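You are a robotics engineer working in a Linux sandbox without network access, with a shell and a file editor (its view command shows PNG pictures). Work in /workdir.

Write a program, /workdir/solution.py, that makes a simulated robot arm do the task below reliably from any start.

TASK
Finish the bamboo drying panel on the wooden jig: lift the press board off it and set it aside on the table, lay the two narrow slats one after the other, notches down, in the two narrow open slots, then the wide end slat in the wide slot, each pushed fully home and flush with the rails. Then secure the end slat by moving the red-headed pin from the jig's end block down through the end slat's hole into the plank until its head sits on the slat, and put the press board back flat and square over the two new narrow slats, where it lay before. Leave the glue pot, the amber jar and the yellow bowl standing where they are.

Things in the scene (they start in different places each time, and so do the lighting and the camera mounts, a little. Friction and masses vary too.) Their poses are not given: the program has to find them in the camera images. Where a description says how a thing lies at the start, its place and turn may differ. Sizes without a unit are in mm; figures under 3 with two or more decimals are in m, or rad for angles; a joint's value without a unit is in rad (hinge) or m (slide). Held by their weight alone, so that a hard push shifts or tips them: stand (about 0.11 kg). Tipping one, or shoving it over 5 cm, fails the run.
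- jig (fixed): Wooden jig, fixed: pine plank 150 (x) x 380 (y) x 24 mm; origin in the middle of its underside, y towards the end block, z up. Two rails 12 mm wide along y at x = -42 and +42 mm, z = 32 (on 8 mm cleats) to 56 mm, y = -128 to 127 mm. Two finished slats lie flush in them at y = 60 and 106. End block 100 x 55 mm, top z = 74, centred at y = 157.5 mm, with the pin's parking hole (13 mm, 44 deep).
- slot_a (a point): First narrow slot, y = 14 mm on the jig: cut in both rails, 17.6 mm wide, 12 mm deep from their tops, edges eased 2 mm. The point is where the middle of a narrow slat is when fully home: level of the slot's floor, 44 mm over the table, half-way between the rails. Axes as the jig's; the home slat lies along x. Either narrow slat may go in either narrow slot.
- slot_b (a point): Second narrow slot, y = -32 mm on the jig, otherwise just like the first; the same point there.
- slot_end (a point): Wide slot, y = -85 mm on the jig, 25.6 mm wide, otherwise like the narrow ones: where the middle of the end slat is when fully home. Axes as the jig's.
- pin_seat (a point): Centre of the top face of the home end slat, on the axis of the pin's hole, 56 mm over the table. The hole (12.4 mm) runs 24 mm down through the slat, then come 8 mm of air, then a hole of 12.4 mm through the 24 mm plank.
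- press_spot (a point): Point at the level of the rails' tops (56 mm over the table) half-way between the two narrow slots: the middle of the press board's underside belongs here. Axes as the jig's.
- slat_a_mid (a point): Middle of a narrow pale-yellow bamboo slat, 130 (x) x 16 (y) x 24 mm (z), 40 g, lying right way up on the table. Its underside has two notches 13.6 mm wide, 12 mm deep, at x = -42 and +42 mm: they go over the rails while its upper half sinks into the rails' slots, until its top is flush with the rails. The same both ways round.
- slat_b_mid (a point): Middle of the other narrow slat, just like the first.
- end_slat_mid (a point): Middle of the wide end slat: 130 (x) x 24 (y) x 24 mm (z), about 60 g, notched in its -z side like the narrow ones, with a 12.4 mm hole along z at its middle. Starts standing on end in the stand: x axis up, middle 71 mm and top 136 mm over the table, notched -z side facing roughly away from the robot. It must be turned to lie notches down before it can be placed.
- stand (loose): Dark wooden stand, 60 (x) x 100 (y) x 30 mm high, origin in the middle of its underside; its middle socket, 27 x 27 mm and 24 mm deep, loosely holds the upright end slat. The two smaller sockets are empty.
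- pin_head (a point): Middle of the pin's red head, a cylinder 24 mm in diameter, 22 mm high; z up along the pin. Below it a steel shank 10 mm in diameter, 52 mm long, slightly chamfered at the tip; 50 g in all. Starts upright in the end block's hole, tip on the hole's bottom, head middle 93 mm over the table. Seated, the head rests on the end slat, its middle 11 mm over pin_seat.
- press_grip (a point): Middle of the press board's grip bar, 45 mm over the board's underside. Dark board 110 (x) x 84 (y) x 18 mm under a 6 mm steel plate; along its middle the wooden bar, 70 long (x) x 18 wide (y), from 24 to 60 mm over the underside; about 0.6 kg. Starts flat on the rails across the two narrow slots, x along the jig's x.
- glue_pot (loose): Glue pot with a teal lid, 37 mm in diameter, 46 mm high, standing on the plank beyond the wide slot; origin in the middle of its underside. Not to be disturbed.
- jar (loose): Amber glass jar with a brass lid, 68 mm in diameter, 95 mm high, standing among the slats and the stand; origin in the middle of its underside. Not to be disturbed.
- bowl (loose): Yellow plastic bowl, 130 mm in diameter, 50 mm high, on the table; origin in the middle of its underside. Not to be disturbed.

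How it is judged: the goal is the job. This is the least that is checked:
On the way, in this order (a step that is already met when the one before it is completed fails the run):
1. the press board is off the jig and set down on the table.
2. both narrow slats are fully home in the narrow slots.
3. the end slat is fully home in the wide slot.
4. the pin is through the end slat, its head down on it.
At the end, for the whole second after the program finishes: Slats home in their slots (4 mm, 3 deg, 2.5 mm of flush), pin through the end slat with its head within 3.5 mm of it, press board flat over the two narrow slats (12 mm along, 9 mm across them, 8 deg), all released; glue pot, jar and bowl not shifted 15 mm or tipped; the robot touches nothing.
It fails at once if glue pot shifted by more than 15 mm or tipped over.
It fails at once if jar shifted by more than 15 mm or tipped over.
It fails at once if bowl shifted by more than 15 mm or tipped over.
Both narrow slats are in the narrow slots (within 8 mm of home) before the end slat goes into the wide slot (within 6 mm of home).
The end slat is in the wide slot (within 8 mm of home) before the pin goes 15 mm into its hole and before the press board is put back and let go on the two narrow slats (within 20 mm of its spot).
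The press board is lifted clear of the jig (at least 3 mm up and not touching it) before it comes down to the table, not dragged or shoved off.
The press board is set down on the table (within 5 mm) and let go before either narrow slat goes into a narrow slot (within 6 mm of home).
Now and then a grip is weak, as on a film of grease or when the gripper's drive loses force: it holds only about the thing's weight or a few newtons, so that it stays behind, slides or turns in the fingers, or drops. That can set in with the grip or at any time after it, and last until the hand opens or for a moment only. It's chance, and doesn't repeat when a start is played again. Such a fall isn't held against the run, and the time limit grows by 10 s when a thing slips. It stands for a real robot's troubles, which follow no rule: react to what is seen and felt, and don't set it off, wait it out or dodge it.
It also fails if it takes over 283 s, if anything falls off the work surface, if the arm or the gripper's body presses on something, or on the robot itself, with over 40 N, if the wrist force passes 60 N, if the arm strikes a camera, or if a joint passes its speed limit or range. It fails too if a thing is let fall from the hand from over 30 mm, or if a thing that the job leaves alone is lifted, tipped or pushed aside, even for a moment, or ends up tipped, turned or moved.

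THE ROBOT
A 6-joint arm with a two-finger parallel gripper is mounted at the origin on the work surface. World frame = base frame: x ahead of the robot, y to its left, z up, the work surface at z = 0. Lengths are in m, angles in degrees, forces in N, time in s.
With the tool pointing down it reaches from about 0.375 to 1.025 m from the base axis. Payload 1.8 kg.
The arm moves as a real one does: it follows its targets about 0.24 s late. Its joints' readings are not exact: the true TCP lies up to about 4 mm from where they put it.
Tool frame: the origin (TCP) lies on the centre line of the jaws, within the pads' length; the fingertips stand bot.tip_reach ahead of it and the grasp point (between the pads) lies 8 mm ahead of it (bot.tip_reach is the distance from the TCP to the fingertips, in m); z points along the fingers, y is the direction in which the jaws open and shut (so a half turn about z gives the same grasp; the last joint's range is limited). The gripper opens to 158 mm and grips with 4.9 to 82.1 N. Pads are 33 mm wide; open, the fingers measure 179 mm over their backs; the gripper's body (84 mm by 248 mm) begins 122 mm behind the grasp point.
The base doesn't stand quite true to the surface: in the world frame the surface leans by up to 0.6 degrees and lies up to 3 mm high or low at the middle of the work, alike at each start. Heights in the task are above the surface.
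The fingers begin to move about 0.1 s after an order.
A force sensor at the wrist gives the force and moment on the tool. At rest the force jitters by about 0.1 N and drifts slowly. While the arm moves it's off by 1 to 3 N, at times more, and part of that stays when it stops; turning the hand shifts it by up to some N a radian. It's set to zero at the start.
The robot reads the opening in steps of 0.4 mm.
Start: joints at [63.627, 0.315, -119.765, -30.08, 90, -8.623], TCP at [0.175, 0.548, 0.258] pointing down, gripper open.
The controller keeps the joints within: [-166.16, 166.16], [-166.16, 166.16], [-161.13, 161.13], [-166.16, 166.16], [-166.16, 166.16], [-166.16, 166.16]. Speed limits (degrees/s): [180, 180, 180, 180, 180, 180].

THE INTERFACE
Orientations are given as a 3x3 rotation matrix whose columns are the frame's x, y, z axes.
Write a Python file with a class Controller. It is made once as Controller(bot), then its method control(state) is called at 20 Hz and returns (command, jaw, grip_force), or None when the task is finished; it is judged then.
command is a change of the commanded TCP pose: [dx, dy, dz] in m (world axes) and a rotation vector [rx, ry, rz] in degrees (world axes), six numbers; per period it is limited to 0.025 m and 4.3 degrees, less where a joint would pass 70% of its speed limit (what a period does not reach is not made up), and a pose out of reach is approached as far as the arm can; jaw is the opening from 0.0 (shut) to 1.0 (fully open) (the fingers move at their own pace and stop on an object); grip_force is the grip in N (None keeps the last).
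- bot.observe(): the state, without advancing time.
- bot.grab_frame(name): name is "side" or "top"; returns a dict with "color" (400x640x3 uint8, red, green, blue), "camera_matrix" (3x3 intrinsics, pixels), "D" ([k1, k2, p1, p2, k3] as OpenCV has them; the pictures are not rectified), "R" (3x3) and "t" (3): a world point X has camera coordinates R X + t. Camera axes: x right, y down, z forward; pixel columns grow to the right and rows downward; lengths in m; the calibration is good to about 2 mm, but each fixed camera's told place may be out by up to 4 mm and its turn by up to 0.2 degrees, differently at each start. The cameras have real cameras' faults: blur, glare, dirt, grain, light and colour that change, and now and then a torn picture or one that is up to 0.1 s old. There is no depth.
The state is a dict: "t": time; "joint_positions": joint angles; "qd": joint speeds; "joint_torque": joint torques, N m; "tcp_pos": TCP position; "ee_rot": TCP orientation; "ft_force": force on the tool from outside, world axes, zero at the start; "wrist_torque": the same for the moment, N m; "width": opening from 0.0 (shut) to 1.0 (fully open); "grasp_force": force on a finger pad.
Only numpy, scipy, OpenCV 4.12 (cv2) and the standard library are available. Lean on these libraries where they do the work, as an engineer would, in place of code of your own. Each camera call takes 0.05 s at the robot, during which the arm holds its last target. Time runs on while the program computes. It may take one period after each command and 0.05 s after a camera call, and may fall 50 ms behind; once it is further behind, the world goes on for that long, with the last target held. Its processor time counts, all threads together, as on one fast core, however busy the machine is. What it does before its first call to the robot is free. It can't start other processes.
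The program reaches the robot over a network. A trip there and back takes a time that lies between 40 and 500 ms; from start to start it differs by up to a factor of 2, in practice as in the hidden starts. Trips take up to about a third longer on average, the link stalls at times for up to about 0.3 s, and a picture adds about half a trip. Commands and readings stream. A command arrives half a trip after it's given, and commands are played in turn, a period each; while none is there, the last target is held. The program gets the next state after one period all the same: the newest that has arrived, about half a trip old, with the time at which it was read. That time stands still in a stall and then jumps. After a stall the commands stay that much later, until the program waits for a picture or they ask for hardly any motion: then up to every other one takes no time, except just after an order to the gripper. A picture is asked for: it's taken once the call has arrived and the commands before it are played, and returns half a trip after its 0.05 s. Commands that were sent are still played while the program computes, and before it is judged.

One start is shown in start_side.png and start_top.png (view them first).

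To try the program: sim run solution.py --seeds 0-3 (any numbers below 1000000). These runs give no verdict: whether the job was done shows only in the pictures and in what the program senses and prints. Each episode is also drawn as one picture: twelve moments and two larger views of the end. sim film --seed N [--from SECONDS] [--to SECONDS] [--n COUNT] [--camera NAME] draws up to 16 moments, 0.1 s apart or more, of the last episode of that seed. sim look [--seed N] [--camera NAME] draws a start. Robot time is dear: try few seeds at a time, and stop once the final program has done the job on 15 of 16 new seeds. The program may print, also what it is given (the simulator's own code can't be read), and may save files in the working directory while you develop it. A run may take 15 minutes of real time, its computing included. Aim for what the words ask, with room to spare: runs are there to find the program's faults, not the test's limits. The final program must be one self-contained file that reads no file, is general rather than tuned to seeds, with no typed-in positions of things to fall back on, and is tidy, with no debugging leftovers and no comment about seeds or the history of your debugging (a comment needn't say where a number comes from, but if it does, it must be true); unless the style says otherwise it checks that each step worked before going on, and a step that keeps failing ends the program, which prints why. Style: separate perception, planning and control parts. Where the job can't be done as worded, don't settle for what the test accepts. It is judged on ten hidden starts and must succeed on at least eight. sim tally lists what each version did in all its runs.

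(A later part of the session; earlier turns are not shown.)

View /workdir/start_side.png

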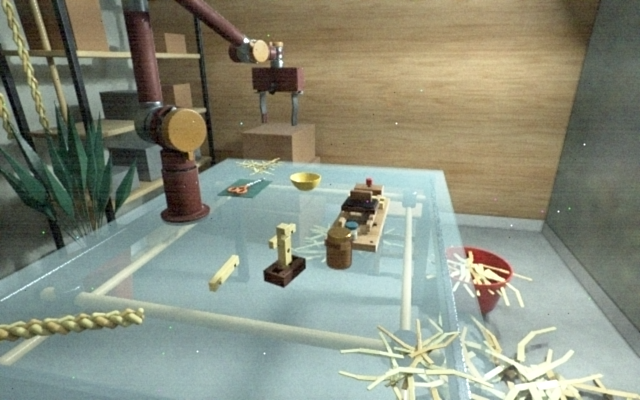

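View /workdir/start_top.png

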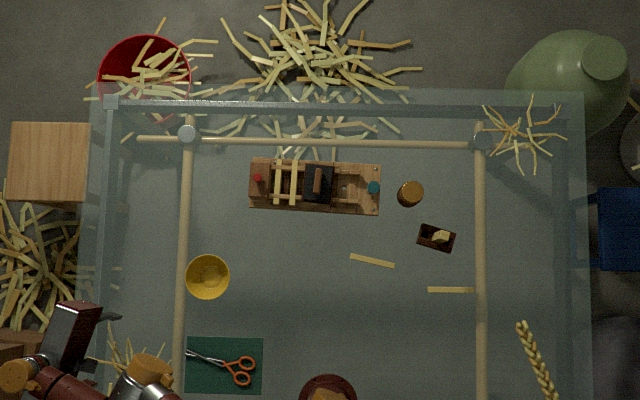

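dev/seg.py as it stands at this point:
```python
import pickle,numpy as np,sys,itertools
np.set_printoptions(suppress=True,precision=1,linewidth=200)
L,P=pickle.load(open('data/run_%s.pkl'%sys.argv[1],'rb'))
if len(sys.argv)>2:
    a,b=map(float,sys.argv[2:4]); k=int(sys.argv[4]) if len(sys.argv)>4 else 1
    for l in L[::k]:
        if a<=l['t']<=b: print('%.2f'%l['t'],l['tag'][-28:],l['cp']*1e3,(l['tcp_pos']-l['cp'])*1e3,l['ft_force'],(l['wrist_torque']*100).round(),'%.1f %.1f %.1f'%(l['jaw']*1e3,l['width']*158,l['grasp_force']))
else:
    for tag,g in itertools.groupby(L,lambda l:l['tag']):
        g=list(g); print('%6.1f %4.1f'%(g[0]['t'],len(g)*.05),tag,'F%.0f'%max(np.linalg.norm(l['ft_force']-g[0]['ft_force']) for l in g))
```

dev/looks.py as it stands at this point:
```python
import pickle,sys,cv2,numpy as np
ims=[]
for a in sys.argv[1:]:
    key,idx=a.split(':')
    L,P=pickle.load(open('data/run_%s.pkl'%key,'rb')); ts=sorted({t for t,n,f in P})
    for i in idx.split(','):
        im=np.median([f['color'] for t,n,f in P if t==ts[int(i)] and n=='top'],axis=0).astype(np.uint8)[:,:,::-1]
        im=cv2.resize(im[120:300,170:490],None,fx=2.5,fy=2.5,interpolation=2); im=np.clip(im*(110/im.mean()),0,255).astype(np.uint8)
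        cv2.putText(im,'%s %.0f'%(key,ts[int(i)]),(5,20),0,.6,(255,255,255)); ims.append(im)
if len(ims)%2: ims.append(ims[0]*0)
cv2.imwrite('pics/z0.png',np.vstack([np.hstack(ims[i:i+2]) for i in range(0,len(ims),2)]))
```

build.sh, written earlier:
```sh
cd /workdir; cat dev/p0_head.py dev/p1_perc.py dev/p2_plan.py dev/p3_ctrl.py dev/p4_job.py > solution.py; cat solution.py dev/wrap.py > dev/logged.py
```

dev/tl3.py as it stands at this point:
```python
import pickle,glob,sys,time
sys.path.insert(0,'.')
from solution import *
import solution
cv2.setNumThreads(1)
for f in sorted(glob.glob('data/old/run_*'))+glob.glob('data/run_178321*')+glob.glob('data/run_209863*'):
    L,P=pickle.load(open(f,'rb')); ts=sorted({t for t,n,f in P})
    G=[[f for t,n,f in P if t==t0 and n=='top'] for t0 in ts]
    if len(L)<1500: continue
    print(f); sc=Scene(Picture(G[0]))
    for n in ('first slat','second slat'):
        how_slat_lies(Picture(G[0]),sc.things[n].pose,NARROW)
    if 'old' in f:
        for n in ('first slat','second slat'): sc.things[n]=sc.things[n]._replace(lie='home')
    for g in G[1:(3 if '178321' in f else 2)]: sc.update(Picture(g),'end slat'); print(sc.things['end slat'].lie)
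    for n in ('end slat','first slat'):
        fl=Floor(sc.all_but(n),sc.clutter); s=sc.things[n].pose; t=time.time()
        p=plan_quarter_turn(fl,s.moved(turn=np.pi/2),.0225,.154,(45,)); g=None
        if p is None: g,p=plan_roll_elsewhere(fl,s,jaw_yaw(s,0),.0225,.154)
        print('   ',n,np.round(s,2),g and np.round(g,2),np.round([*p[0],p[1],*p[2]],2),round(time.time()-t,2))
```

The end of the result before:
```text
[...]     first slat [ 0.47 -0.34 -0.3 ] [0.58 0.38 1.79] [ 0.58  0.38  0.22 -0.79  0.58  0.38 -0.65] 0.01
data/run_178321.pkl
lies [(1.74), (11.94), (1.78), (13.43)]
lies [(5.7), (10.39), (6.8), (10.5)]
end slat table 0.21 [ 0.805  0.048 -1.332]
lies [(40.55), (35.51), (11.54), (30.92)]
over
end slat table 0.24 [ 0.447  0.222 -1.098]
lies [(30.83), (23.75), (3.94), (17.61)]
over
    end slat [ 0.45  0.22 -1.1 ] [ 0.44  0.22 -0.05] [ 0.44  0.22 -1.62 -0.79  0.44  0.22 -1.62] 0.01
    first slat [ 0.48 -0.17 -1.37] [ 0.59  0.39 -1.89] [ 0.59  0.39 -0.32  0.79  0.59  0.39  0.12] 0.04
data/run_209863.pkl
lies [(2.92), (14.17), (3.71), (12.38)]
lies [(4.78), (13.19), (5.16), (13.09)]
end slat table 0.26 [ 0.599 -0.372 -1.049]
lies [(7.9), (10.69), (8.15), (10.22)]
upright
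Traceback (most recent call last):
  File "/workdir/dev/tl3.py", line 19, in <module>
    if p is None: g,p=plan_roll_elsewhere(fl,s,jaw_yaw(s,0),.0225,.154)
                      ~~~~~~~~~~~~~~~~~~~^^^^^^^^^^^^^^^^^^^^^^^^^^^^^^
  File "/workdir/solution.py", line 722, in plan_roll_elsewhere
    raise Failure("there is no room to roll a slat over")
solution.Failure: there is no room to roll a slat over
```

```bash
cd /workdir; sed -i 's/\[:900:6\]/[::7]/' dev/p2_plan.py; sh dev/build.sh; python3 dev/tl3.py | tail -2
cp dev/logged.py dev/roll.py; cat >> dev/roll.py <<'E'

def _run(self):
    yield from self.arm.start()
    self.scene = Scene(self.picture()); self.things=self.scene.things
    yield from self.gauge_along()
    yield from self.remove_press()
    yield from self.gauge_across()
    yield from self.right_slat('end slat')
    for name in ('first slat','end slat'):
        print('FORCE',name,self.arm.state['t'])
        yield from self.roll_slat(name)
        yield from self.look(name)
        print('RIGHT',self.arm.state['t'])
        yield from self.attempt(name,self.right_slat,name)
Job.run=_run
E
sim run dev/roll.py --seeds 1 > /tmp/r.txt & sim run dev/logged.py --seeds 6-8 > /tmp/n.txt; wait; cat /tmp/r.txt /tmp/n.txt | sed 's/np.float64//g' | grep -v '^    pin [ph][ao]'
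```

```text
lies [np.float64(7.9), np.float64(10.69), np.float64(8.15), np.float64(10.22)]
upright
seed 1: ran (63.88 s, 2.35 s of it while the program computed)
  peaks (forces smoothed over 0.04 s; joint_speed as a share of its limit): {'wrist_N': 14.84, 'joint_speed': 0.53}
  printed:
    press down None 6.58188140393497
    shift [ 0.0030687  -0.01055258] 0.00015308205093791938
    end slat lies standing False
    plan [ 0.61 -0.34  0.42  0.7   0.68 -0.22  0.42]
    laid -0.00041237005246156505
    end slat table 0.23 [ 0.68  -0.215  0.439]
    lies [(6.87), (16.17), (8.75), (11.84)]
    end slat lies upright False
    FORCE first slat 54.8
    plan [ 0.44 -0.11 -0.41 -0.79  0.44 -0.12  0.9 ]
    Traceback (most recent call last):
      File "/workdir/dev/roll.py", line 1278, in control
        try: r=_C.control(s,st)
               ~~~~~~~~~~^^^^^^
      File "/workdir/dev/roll.py", line 1256, in control
        next(self.steps)
        ~~~~^^^^^^^^^^^^
      File "/workdir/dev/roll.py", line 1304, in _run
        yield from self.roll_slat(name)
      File "/workdir/dev/roll.py", line 1106, in roll_slat
        yield from self.quarter_turn(name, plan, SLAT_LENGTH, grasp_z, 0.0)
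      File "/workdir/dev/roll.py", line 1047, in quarter_turn
        yield from arm.move_z(grasp[2] + 0.035, speed=0.06)
      File "/workdir/dev/roll.py", line 802, in move_z
        yield from self.move([*self.pos[:2], z], speed=speed)
      File "/workdir/dev/roll.py", line 799, in move
        yield from self.tick()
      File "/workdir/dev/roll.py", line 774, in tick
        raise Setback("the thing has left the fingers")
    program.Setback: the thing has left the fingers
    
    log 218087
seed 1 drawn, picture: /workdir/pics/film_31_1.png
1 run
seed 6: ran (196.34 s, 2.58 s of it while the program computed)
  peaks (forces smoothed over 0.04 s; joint_speed as a share of its limit): {'wrist_N': 31.0, 'joint_speed': 0.54}
  printed:
    == 14.4 press remove_press
    press down None 5.542416420536947
    shift [ 0.00094945 -0.00076312] 0.0001860548048378749
    == 33.5 end slat right_slat
    end slat lies standing False
    plan [ 0.48 -0.3  -0.28  0.52  0.4   0.17  0.15]
    laid -0.0008277698337316244
    end slat table 0.3 [0.39  0.171 0.152]
    lies [(10.42), (13.58), (10.67), (14.59)]
    end slat lies upright False
    == 53.3 first slat fit_slat
    first slat lies upright False
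    first slat try 0.0 0.0 0.2 [ 0.5 -0.1]
    pushed 0.3
    == 74.8 second slat fit_slat
    second slat lies upright False
    second slat try 0.0 0.0 0.2 [ 0.5 -0.1]
    pushed 0.3
    == 94.3 end slat fit_slat
    end slat lies upright False
    end slat try 0.0 0.0 12.0 [ 1.8 -0.1]
    end slat try -0.0014 0.0 10.2 [-1.3  0.1]
    end slat try 0.0014 0.0 12.0 [ 2.8 -0.1]
    end slat try -0.0028 0.0 0.0 [-2.2 -0.2]
    pushed 0.3
    == 121.6 pin fit_pin
    Setback with the pin at 128 s: the thing has left the fingers.
    == 134.1 pin fit_pin
    pin try 49.5 [ 0.3 -0.5]
    pin try 51.5 [ 3.9 -0.9]
    pin try 49.5 [1.4 1.2]
    pin try -0.3 [0.2 1.3]
    pushed 0.3
    == 166.2 press return_press
    press at -0.19589673868199942 -0.00047834674948407294 0.07235472978397464
    Setback with the press at 172 s: the thing has left the fingers.
    == 176.5 press return_press
    press at -0.19760797949270725 -0.001411001255802753 1.045643350416909
    press down None 5.574091680312444
    press at 0.0009002890096174846 0.0008116195582797105 0.8694684840089797
    The panel is finished.
    log 108663
seed 7: ran (155.83 s, 2.35 s of it while the program computed)
  peaks (forces smoothed over 0.04 s; joint_speed as a share of its limit): {'wrist_N': 34.32, 'joint_speed': 0.55}
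  printed:
    == 13.8 press remove_press
    press down None 5.3802830924256515
    shift [ 0.00142477 -0.00020579] 0.0001774690621243677
    == 32.9 end slat right_slat
    end slat lies standing False
    plan [ 0.48 -0.28 -0.37  0.44  0.58 -0.15 -0.37]
    laid -0.0007519251685211142
    end slat table 0.3 [ 0.573 -0.149 -0.351]
    lies [(2.49), (6.29), (2.6), (5.09)]
    end slat lies upright False
    == 54.5 first slat fit_slat
    first slat lies upright False
    first slat try 0.0 0.0 0.3 [ 1. -0.]
    pushed 0.4
    == 76.7 second slat fit_slat
    second slat lies upright False
    second slat try 0.0 0.0 0.3 [ 0.7 -0. ]
    pushed 0.4
    == 96.4 end slat fit_slat
    end slat lies upright False
    end slat try 0.0 0.0 0.1 [1. 0.]
    pushed 0.5
    == 114.1 pin fit_pin
    pin try 0.2 [0.6 0.2]
    pushed 0.5
    == 137.4 press return_press
    press at 0.19067716020599246 -0.08378970889336837 3.0748979934692304
    press down None 5.423239683229405
    press at 0.0007663525374295175 0.0004035277228526337 0.7191638311680236
    The panel is finished.
    log 78846
seed 8: ran (158.67 s, 2.48 s of it while the program computed)
  peaks (forces smoothed over 0.04 s; joint_speed as a share of its limit): {'wrist_N': 37.27, 'joint_speed': 0.54}
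  printed:
    == 14.2 press remove_press
    press down 0.0033777308386582494 7.322172014263173
    shift [ 0.00020218 -0.0011673 ] 0.00021058046476759434
    == 32.9 end slat right_slat
    end slat lies standing False
    plan [ 0.51 -0.5  -0.66  0.61  0.6  -0.38 -1.09]
    laid -0.0003932478042814949
    end slat table 0.28 [ 0.599 -0.375 -1.077]
    lies [(7.55), (9.84), (7.64), (9.28)]
    end slat lies upright False
    == 55.0 first slat fit_slat
    first slat lies upright False
    first slat try 0.0 0.0 0.1 [ 1.5 -0.2]
    pushed 0.3
    == 75.5 second slat fit_slat
    second slat lies upright False
    second slat try 0.0 0.0 0.2 [ 0.4 -0. ]
    pushed 0.3
    == 94.7 end slat fit_slat
    end slat lies upright False
    end slat try 0.0 0.0 10.4 [0.1 0.1]
    end slat try -0.0014 0.0 0.1 [-0.4 -0.2]
    pushed 0.3
    == 116.7 pin fit_pin
    pin try -0.0 [ 1.1 -0.5]
    pushed 0.4
    == 139.9 press return_press
    press at -0.16899029571351581 -0.12554114076583478 -0.2605551411768101
    press down None 7.501737216110532
    press at 0.0005472310027106292 0.00019885974061889468 0.16991462464674706
    The panel is finished.
    log 209863
seed 6 drawn, picture: /workdir/pics/film_33_6.png
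seed 7 drawn, picture: /workdir/pics/film_33_7.png
seed 8 drawn, picture: /workdir/pics/film_33_8.png
3 run
Traceback (most recent call last):
  File "/workdir/dev/tl3.py", line 19, in <module>
    if p is None: g,p=plan_roll_elsewhere(fl,s,jaw_yaw(s,0),.0225,.154)
                      ~~~~~~~~~~~~~~~~~~~^^^^^^^^^^^^^^^^^^^^^^^^^^^^^^
  File "/workdir/solution.py", line 722, in plan_roll_elsewhere
    raise Failure("there is no room to roll a slat over")
solution.Failure: there is no room to roll a slat over
```

```bash
cd /workdir; python3 dev/seg.py 218087 60.5 64 3; python3 dev/seg.py 108663 124.5 128.5 3;  python3 dev/seg.py 108663 143 160 5; python3 dev/looks.py 108663:2,4 78846:2 209863:2; sim film --seed 1 --from 60 --to 63.8 --n 4
```

View /workdir/pics/z0.png

```text
60.65 oll_slat/quarter_turn/settle [ 456.7 -119.3   27.7] [ 0.1 -0.2  0.3] [-4.9  0.1  1.3] [ -50. -105.   -4.] 154.0 154.0 0.0
60.80 t/quarter_turn/grasp/squeeze [ 456.7 -119.3   27.7] [ 0.  -0.1  0.1] [-5.  -0.1  1.5] [ -51. -105.   -5.] 146.5 154.0 0.0
60.94 t/quarter_turn/grasp/squeeze [ 456.7 -119.3   27.7] [-0.  -0.1  0.1] [-4.9  0.   1.4] [ -51. -104.   -5.] 139.0 152.9 0.0
61.09 t/quarter_turn/grasp/squeeze [ 456.7 -119.3   27.7] [-0.  -0.1  0.1] [-4.9  0.   1.4] [ -51. -104.   -4.] 131.5 146.2 0.0
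61.25 t/quarter_turn/grasp/squeeze [ 456.7 -119.3   27.7] [-0.  -0.1  0. ] [-4.8 -0.   1.3] [ -51. -104.   -4.] 124.0 138.5 0.0
61.40 rter_turn/grasp/squeeze/wait [ 456.7 -119.3   27.7] [-0.1 -0.1  0. ] [-5.1 -0.1  1.3] [ -52. -104.   -4.] 121.5 130.7 0.0
61.54 rter_turn/grasp/squeeze/wait [ 456.7 -119.3   27.7] [-0.  -0.1  0. ] [-5.  -0.1  1.4] [ -51. -104.   -5.] 121.5 129.6 24.0
61.70 lat/quarter_turn/move_z/move [ 456.7 -119.3   29.8] [-0.1 -0.1 -2.1] [-5.  -0.1  1.4] [ -52. -104.   -4.] 121.5 130.0 1.8
61.85 lat/quarter_turn/move_z/move [ 456.7 -119.3   35.6] [-0.1 -0.1 -7.9] [-4.9 -0.1  1.5] [ -52. -104.   -4.] 121.5 130.0 1.7
61.99 lat/quarter_turn/move_z/move [ 456.7 -119.3   43.8] [ -0.1  -0.1 -16. ] [-5.  -0.1  1.5] [ -51. -104.   -4.] 121.5 130.0 1.7
62.15 lat/quarter_turn/move_z/move [ 456.7 -119.3   52.2] [ -1.    0.3 -23. ] [-4.9  0.3  0.4] [ -55. -110.   -3.] 121.5 130.0 1.7
62.30 lat/quarter_turn/move_z/move [ 456.7 -119.3   59. ] [ -2.6   1.  -22.6] [-5.9  0.2  0.9] [ -52. -108.   -4.] 121.5 130.0 1.7
62.45  [ 456.7 -119.3   61.8] [ -1.2   0.4 -16.1] [-4.8  0.5  0.1] [ -51. -104.   -4.] 121.5 122.6 0.0
124.59 t_pin/reach_over/travel/move [690.  152.1 146.6] [  3.5 -55.7   4.3] [ 0.1 -8.3 -0.9] [-30.   3.  34.] 40.0 39.9 0.0
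124.73 t_pin/reach_over/travel/move [689.6 155.9 146.6] [  3.3 -37.3   4.3] [ -2.4 -10.1  -1.3] [-29.   7.  34.] 40.0 39.9 0.0
124.89 pin/reach_over/travel/settle [689.6 155.9 146.6] [  2.2 -18.    4.2] [ -0.8 -10.2  -0.3] [-28.   9.  33.] 40.0 39.9 0.0
125.04 pin/reach_over/travel/settle [689.6 155.9 146.6] [ 1.2 -6.4  4.2] [-2.6 -9.1  0.1] [-27.  10.  33.] 40.0 39.9 0.0
125.18 pin/reach_over/travel/settle [689.6 155.9 146.6] [ 0.9 -1.7  4. ] [-2.2 -9.4  0.6] [-29.  10.  33.] 40.0 39.9 0.0
125.33 mpt/fit_pin/sink/move_z/move [689.6 155.9 136.9] [ 0.3 -0.6 11.5] [ -2.6 -10.1   0.2] [-32.  10.  33.] 40.0 39.9 0.0
125.49 mpt/fit_pin/sink/move_z/move [689.6 155.9 117.4] [ 0.2 -0.3 29.9] [-2.8 -9.9  0. ] [-32.  10.  34.] 40.0 39.9 0.0
125.63 mpt/fit_pin/sink/move_z/move [689.6 155.9 107.6] [ 0.1 -0.1 38.2] [ -2.8 -10.1   1.1] [-31.   9.  33.] 40.0 39.9 0.0
125.79 attempt/fit_pin/sink/settle [689.6 155.9 107.6] [ 2.3  0.2 29.4] [-2.7 -9.9  1.6] [-32.   5.  33.] 40.0 39.9 0.0
125.94 attempt/fit_pin/sink/settle [689.6 155.9 107.6] [-0.  -0.2 11.2] [-3.6 -9.3 -1.2] [-31.  12.  33.] 40.0 39.9 0.0
126.09 attempt/fit_pin/sink/settle [689.6 155.9 107.6] [-0.5 -0.2  2.3] [-2.8 -9.8 -0.5] [-32.  10.  33.] 40.0 39.9 0.0
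126.24 attempt/fit_pin/sink/settle [689.6 155.9 107.6] [ 0.5 -0.1  1.5] [-2.6 -9.9 -0. ] [-33.   8.  34.] 40.0 39.9 0.0
126.39 attempt/fit_pin/sink/settle [689.6 155.9 107.6] [ 0.3 -0.2  0.7] [-2.9 -9.9  0.1] [-33.  10.  34.] 40.0 39.9 0.0
126.53 attempt/fit_pin/sink/settle [689.6 155.9 107.6] [ 0.2 -0.1  0.5] [-3.  -9.6  0.2] [-32.  11.  34.] 40.0 39.9 0.0
126.69 ttempt/fit_pin/grasp/squeeze [689.6 155.9 107.6] [ 0.1 -0.1  0.2] [-2.9 -9.9  0.2] [-32.  10.  34.] 37.5 39.9 0.0
126.83 ttempt/fit_pin/grasp/squeeze [689.6 155.9 107.6] [ 0.1 -0.2  0.1] [-2.9 -9.9  0.2] [-31.  11.  34.] 30.0 39.9 0.0
126.98 ttempt/fit_pin/grasp/squeeze [689.6 155.9 107.6] [ 0.  -0.2  0.1] [-2.8 -9.7  0.1] [-31.   8.  33.] 22.5 39.5 0.0
127.14 ttempt/fit_pin/grasp/squeeze [689.6 155.9 107.6] [ 0.  -0.2  0. ] [-2.9 -9.9  0.3] [-32.  10.  33.] 15.0 32.5 0.0
127.28 t/fit_pin/grasp/squeeze/wait [689.6 155.9 107.6] [ 0.  -0.1  0. ] [-2.9 -9.8  0.1] [-31.   7.  32.] 15.0 25.8 0.0
127.44 ttempt/fit_pin/grasp/squeeze [689.6 155.9 107.6] [-0.  -0.1  0. ] [-3.1 -9.8  0.3] [-32.  13.  34.] 15.0 23.6 17.9
127.59 attempt/fit_pin/move_z/move [689.6 155.9 110. ] [ 0.2 -0.3 -2.2] [ -2.2 -10.1   0.5] [-36. -10.  33.] 15.0 24.0 1.6
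127.74 attempt/fit_pin/move_z/move [689.6 155.9 116.9] [ 0.1  0.1 -9.1] [ -2.  -10.   -0.1] [-34. -11.  34.] 15.0 24.0 1.3
127.88 attempt/fit_pin/move_z/move [689.6 155.9 127. ] [  0.1   0.3 -19.2] [-2.2 -9.9  0. ] [-34. -12.  34.] 15.0 24.0 1.3
128.03 attempt/fit_pin/move_z/move [689.6 155.9 138.4] [  0.    0.3 -30.6] [-1.1 -9.7 -0.2] [-32. -21.  33.] 15.0 24.0 1.3
128.18 attempt/fit_pin/move_z/move [689.6 155.9 149.2] [ -1.9  -0.  -36.8] [ -1.  -10.   -0.2] [-34. -53.  34.] 15.0 24.7 1.3
128.34 attempt/fit_pin/move_z/move [689.6 155.9 157.3] [ -1.5   0.2 -32.6] [ -1.6 -10.1   0.3] [-39.  -7.  34.] 15.0 20.7 0.0
128.47 attempt/wait [689.6 155.9 157.3] [ -1.    0.5 -21.8] [-3.3 -9.7  0.2] [-33.   9.  33.] 15.0 15.5 0.0
143.21 attempt/fit_pin/sink/settle [672.7 -86.  135.9] [ 1.6  0.1 35.9] [-1.7 -0.4  1.4] [ 0. 11. -2.] 15.0 23.6 17.8
143.46 attempt/fit_pin/sink/settle [672.7 -86.  135.9] [-1.4  0.3  7.9] [-0.4  0.1 -2.2] [ 1.  8. -3.] 15.0 23.6 17.8
143.72 attempt/fit_pin/sink/settle [672.7 -86.  135.9] [ 0.4 -0.2  1.5] [-1.2  0.4 -0.4] [ 0.  4. -2.] 15.0 23.6 17.8
143.96 attempt/fit_pin/sink/settle [672.7 -86.  135.9] [ 0.2 -0.1  0.5] [-1.5  0.5 -0.3] [ 1.  4. -2.] 15.0 23.6 17.8
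144.22 pin/lower_pin/feel/feel_down [672.7 -86.  134.7] [ 0.  -0.1  1.4] [-1.3  0.6 -0.4] [ 1.  5. -1.] 15.0 23.6 17.8
144.45 pin/lower_pin/feel/feel_down [672.7 -86.  132.7] [-0.  -0.   3.2] [-1.3  0.6 -0.4] [ 1.  4. -2.] 15.0 23.6 17.8
144.72 pin/lower_pin/feel/feel_down [672.7 -86.  130.7] [-0.  -0.   3.6] [-1.4  0.7 -0.5] [ 1.  5. -1.] 15.0 23.6 17.8
144.94 pin/lower_pin/feel/feel_down [672.7 -86.  128.7] [-0.  -0.   3.8] [-1.1  0.9 -0.3] [ 1.  4. -1.] 15.0 23.6 17.8
145.21 pin/lower_pin/feel/feel_down [672.7 -86.  126.7] [-0.1 -0.1  3.7] [-2.1  0.3  0.3] [ 3. 28. -1.] 15.0 23.6 17.8
145.46 fit_pin/lower_pin/hop/settle [672.7 -86.  134.4] [ 0.3 -0.5 -5. ] [-6.   1.   6.9] [ 14. 159.  -2.] 15.0 23.6 17.7
145.69 fit_pin/lower_pin/hop/settle [672.7 -86.  134.4] [ 0.9 -0.5 -6.2] [-3.3  1.2  2. ] [ 5. 81. -2.] 15.0 23.6 17.9
145.97 fit_pin/lower_pin/hop/settle [672.7 -86.  134.4] [-1.7  0.5 -6.4] [-1.7  1.1 -1.3] [ 6.  7. -2.] 15.0 23.6 17.9
146.18 fit_pin/lower_pin/hop/settle [672.7 -86.  134.4] [-1.2  0.3 -2.3] [-1.   0.4  0. ] [ 2.  5. -1.] 15.0 23.6 17.9
146.47 t/fit_pin/lower_pin/hop/move [674.2 -86.1 132.5] [-1.8  0.1  1.5] [-1.2  0.5 -0.5] [ 1.  5. -1.] 15.0 23.6 17.9
146.72 fit_pin/lower_pin/hop/settle [674.7 -86.2 131.9] [-2.1  0.1  2.4] [-1.3  0.6 -0.6] [ 2.  5. -1.] 15.0 23.6 17.9
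146.96 fit_pin/lower_pin/hop/settle [674.7 -86.2 131.9] [-0.6 -0.3  3.8] [-1.2  0.5 -0.5] [ 1.  4. -2.] 15.0 23.6 17.9
147.22 fit_pin/lower_pin/hop/settle [674.7 -86.2 131.9] [-0.8 -0.2  0.9] [-1.3  0.5 -0.6] [ 2.  4. -1.] 15.0 23.6 17.9
147.47 fit_pin/lower_pin/hop/settle [674.7 -86.2 131.9] [-0.7 -0.2 -0.3] [-1.   0.7 -0.7] [ 1.  3. -1.] 15.0 23.6 17.9
147.72 pin/lower_pin/feel/feel_down [674.7 -86.2 130.3] [-0.4 -0.4  1.4] [-1.3  0.6 -0.4] [ 1.  4. -1.] 15.0 23.6 17.9
147.96 pin/lower_pin/feel/feel_down [674.7 -86.2 128.3] [-0.1 -0.4  3.4] [-1.   0.6 -0.3] [ 1.  6. -1.] 15.0 23.6 17.9
148.21 pin/lower_pin/feel/feel_down [674.7 -86.2 127.5] [ 1.2 -0.8  4. ] [-2.3  0.7  3.5] [ 5. 35. -0.] 15.0 23.6 17.9
148.45 fit_pin/lower_pin/hop/settle [674.7 -86.2 136.4] [ 2.7 -1.3 -5. ] [-3.2  0.8  8.5] [ 9. 64. -1.] 15.0 23.6 17.9
148.70 fit_pin/lower_pin/hop/settle [674.7 -86.2 136.4] [ 3.1 -1.3 -4.9] [-2.   0.7  5.6] [ 5. 29. -1.] 15.0 23.6 17.9
148.95 fit_pin/lower_pin/hop/settle [674.7 -86.2 136.4] [-0.8 -0.2 -4. ] [-1.6  0.7 -1.4] [ 3.  7. -2.] 15.0 23.6 17.9
149.19 t/fit_pin/lower_pin/hop/move [673.8 -84.4 133.9] [ 0.8 -2.2  1.8] [-1.3  0.5 -0.4] [ 2.  5. -1.] 15.0 23.6 17.9
149.47 fit_pin/lower_pin/hop/settle [673.8 -84.4 133.9] [ 0.8 -2.2  2.4] [-1.1  0.6 -0.6] [ 2.  4. -1.] 15.0 23.6 17.9
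149.72 fit_pin/lower_pin/hop/settle [673.8 -84.4 133.9] [ 0.9 -1.2  2.3] [-1.1  1.  -0.8] [ 4.  5. -1.] 15.0 23.6 17.9
149.97 fit_pin/lower_pin/hop/settle [673.8 -84.4 133.9] [ 0.7 -0.3  1.8] [-1.4  0.8 -0.9] [ 2.  6. -2.] 15.0 23.6 17.9
150.20 fit_pin/lower_pin/hop/settle [673.8 -84.4 133.9] [ 0.4 -0.1  1.6] [-1.1  0.5 -0.4] [ 1.  4. -1.] 15.0 23.6 17.9
150.47 pin/lower_pin/feel/feel_down [673.8 -84.4 132.3] [0.1 0.  2.2] [-1.4  0.8 -0.9] [ 1.  7. -2.] 15.0 23.6 17.9
150.69 pin/lower_pin/feel/feel_down [673.8 -84.4 130.3] [0.1 0.  3.6] [-1.7  0.5 -0.8] [ 2.  7. -2.] 15.0 23.6 17.9
150.96 pin/lower_pin/feel/feel_down [673.8 -84.4 128.3] [-0.1  0.1  3.6] [-1.3  0.7 -0.6] [ 1.  5. -2.] 15.0 23.6 17.9
151.22 pin/lower_pin/feel/feel_down [673.8 -84.4 126.3] [-0.  -0.2  3.8] [-2.5  0.5  1.2] [-3. 37. -1.] 15.0 23.6 17.9
151.45 fit_pin/lower_pin/hop/settle [673.8 -84.4 134.4] [ 0.5 -0.6 -5. ] [-6.5  0.7  8.4] [  9. 174.  -1.] 15.0 23.6 17.9
151.71 fit_pin/lower_pin/hop/settle [673.8 -84.4 134.4] [ 1.1 -0.8 -5.8] [-6.3  0.7  9.1] [  9. 170.  -2.] 15.0 23.6 17.9
151.96 fit_pin/lower_pin/hop/settle [673.8 -84.4 134.4] [-0.8  0.1 -5.6] [-1.4  0.  -0.4] [-8. -2. -2.] 15.0 23.6 18.0
152.20 fit_pin/lower_pin/hop/settle [673.8 -84.4 134.4] [-1.5  0.7 -2.8] [-1.1  0.5 -1.1] [ 5.  5. -1.] 15.0 23.6 18.0
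152.44 fit_pin/lower_pin/hop/settle [671.8 -84.2 131.9] [ 1.6 -0.1  2. ] [-1.3  0.8 -0.5] [-1.  5. -1.] 15.0 23.6 18.0
152.71 fit_pin/lower_pin/hop/settle [671.8 -84.2 131.9] [ 1.8 -0.   2.3] [-1.2  0.6 -0.9] [ 2.  6. -2.] 15.0 23.6 18.0
152.97 fit_pin/lower_pin/hop/settle [671.8 -84.2 131.9] [1.  0.2 1.5] [-1.4  0.4 -1. ] [ 3.  5. -1.] 15.0 23.6 18.0
153.22 fit_pin/lower_pin/hop/settle [671.8 -84.2 131.9] [0.3 0.3 0.8] [-1.   0.4 -0.3] [ 0.  4. -1.] 15.0 23.6 18.0
153.44 pin/lower_pin/feel/feel_down [671.8 -84.2 131.5] [0.2 0.4 1. ] [-1.1  0.6 -0.4] [ 0.  4. -1.] 15.0 23.6 18.0
153.72 pin/lower_pin/feel/feel_down [671.8 -84.2 129.5] [0.2 0.4 3. ] [-1.   0.6 -0.3] [ 1.  5. -1.] 15.0 23.6 18.0
153.97 pin/lower_pin/feel/feel_down [671.8 -84.2 128.7] [0.4 0.3 3.9] [-1.2  0.5 -0.4] [ 1.  5. -2.] 15.0 23.6 18.0
154.21 pin/lower_pin/feel/feel_down [671.8 -84.2 127.1] [0.1 0.4 3.1] [-1.2  1.3 -0.2] [-1.  5. -1.] 15.0 23.6 18.0
154.44 pin/lower_pin/feel/feel_down [671.8 -84.2 125.1] [0.3 0.1 4. ] [-1.4  0.1 -0.1] [-11.   4.  -1.] 15.0 23.6 18.0
154.71 pin/lower_pin/feel/feel_down [671.8 -84.2 123.1] [-0.1  0.1  3.6] [-1.5  0.4 -0.1] [-15.   6.  -1.] 15.0 23.6 18.0
155.03 pin/lower_pin/feel/feel_down [671.8 -84.2 121.1] [-0.   0.2  3.2] [-1.4  0.1 -0.5] [-20.   6.  -2.] 15.0 23.6 18.0
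155.28 pin/lower_pin/feel/feel_down [671.8 -84.2 119.1] [-0.   0.2  3.3] [-1.6  0.1 -0.4] [-22.   7.  -2.] 15.0 23.6 18.0
155.53 pin/lower_pin/feel/feel_down [671.8 -84.2 117.1] [0.  0.3 3.5] [-1.4 -0.4  0.2] [-22.   5.  -2.] 15.0 23.6 18.0
155.78 pin/lower_pin/feel/feel_down [671.8 -84.2 115.1] [0.  0.3 3.7] [-1.2 -0.5 -0.2] [-22.   6.  -2.] 15.0 23.6 18.0
156.01 pin/lower_pin/feel/feel_down [671.8 -84.2 113.1] [0.  0.3 3.8] [-1.3  0.2 -0.4] [-22.   7.  -2.] 15.0 23.6 18.0
156.28 pin/lower_pin/feel/feel_down [671.8 -84.2 111.1] [0.  0.3 3.6] [-1.3 -0.  -0.5] [-22.   6.  -1.] 15.0 23.6 18.0
156.53 pin/lower_pin/feel/feel_down [671.8 -84.2 109.1] [0.  0.3 3.7] [-1.3 -0.2 -0. ] [-23.   7.  -2.] 15.0 23.6 18.0
156.78 pin/lower_pin/feel/feel_down [671.8 -84.2 107.1] [0.  0.3 3.7] [-1.5  0.1 -0.4] [-23.   6.  -2.] 15.0 23.6 18.0
157.03 pin/lower_pin/feel/feel_down [671.8 -84.2 105.1] [0.  0.3 3.6] [-1.6 -0.1  0. ] [-22.   6.  -3.] 15.0 23.6 18.0
157.28 pin/lower_pin/feel/feel_down [671.8 -84.2 103.1] [-0.1  0.   3.6] [-1.4  0.2 -0.2] [-11.   6.  -2.] 15.0 23.6 18.0
157.53 pin/lower_pin/feel/feel_down [671.8 -84.2 101.1] [ 0.  -0.   3.7] [-1.4  0.1 -0.5] [-11.   5.  -2.] 15.0 23.6 18.0
157.78 pin/lower_pin/feel/feel_down [671.8 -84.2  99.1] [0.  0.  3.6] [-1.5  0.1 -0.3] [-10.   5.  -1.] 15.0 23.6 18.0
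158.03 pin/lower_pin/feel/feel_down [671.8 -84.2  97.1] [0.  0.  3.7] [-1.7  0.2 -0.2] [-9.  5. -2.] 15.0 23.6 18.0
158.28 pin/lower_pin/feel/feel_down [671.8 -84.2  95.1] [0.  0.  3.6] [-1.1  0.2 -0.2] [-9.  5. -2.] 15.0 23.6 18.0
158.53 pin/lower_pin/feel/feel_down [671.8 -84.2  93.1] [ 0.3 -0.3  4.1] [-1.6 -0.2  1.1] [-15.  13.  -1.] 15.0 23.6 18.0
158.77 pin/lower_pin/feel/feel_down [671.8 -84.2  91.1] [-0.2 -0.2  3.6] [-1.5 -0.1  0.2] [-24.   7.  -1.] 15.0 23.6 18.0
159.03 pin/lower_pin/feel/feel_down [671.8 -84.2  89.1] [-0.  -0.3  3.7] [-1.2 -0.5 -0.3] [-24.   6.  -2.] 15.0 23.6 18.0
159.28 pin/lower_pin/feel/feel_down [671.8 -84.2  87.1] [-0.  -0.3  3.6] [-1.4 -0.  -0.2] [-24.   7.  -1.] 15.0 23.6 18.0
159.53 pin/lower_pin/feel/feel_down [671.8 -84.2  85.1] [-0.  -0.3  3.6] [-1.6 -0.1 -0.2] [-23.   6.  -1.] 15.0 23.6 18.0
159.76 pin/lower_pin/feel/feel_down [671.8 -84.2  83.1] [-0.  -0.3  3.8] [-1.3  0.1 -0.2] [-24.   5.  -1.] 15.0 23.6 18.0
picture: /workdir/pics/part_0_1.png
```

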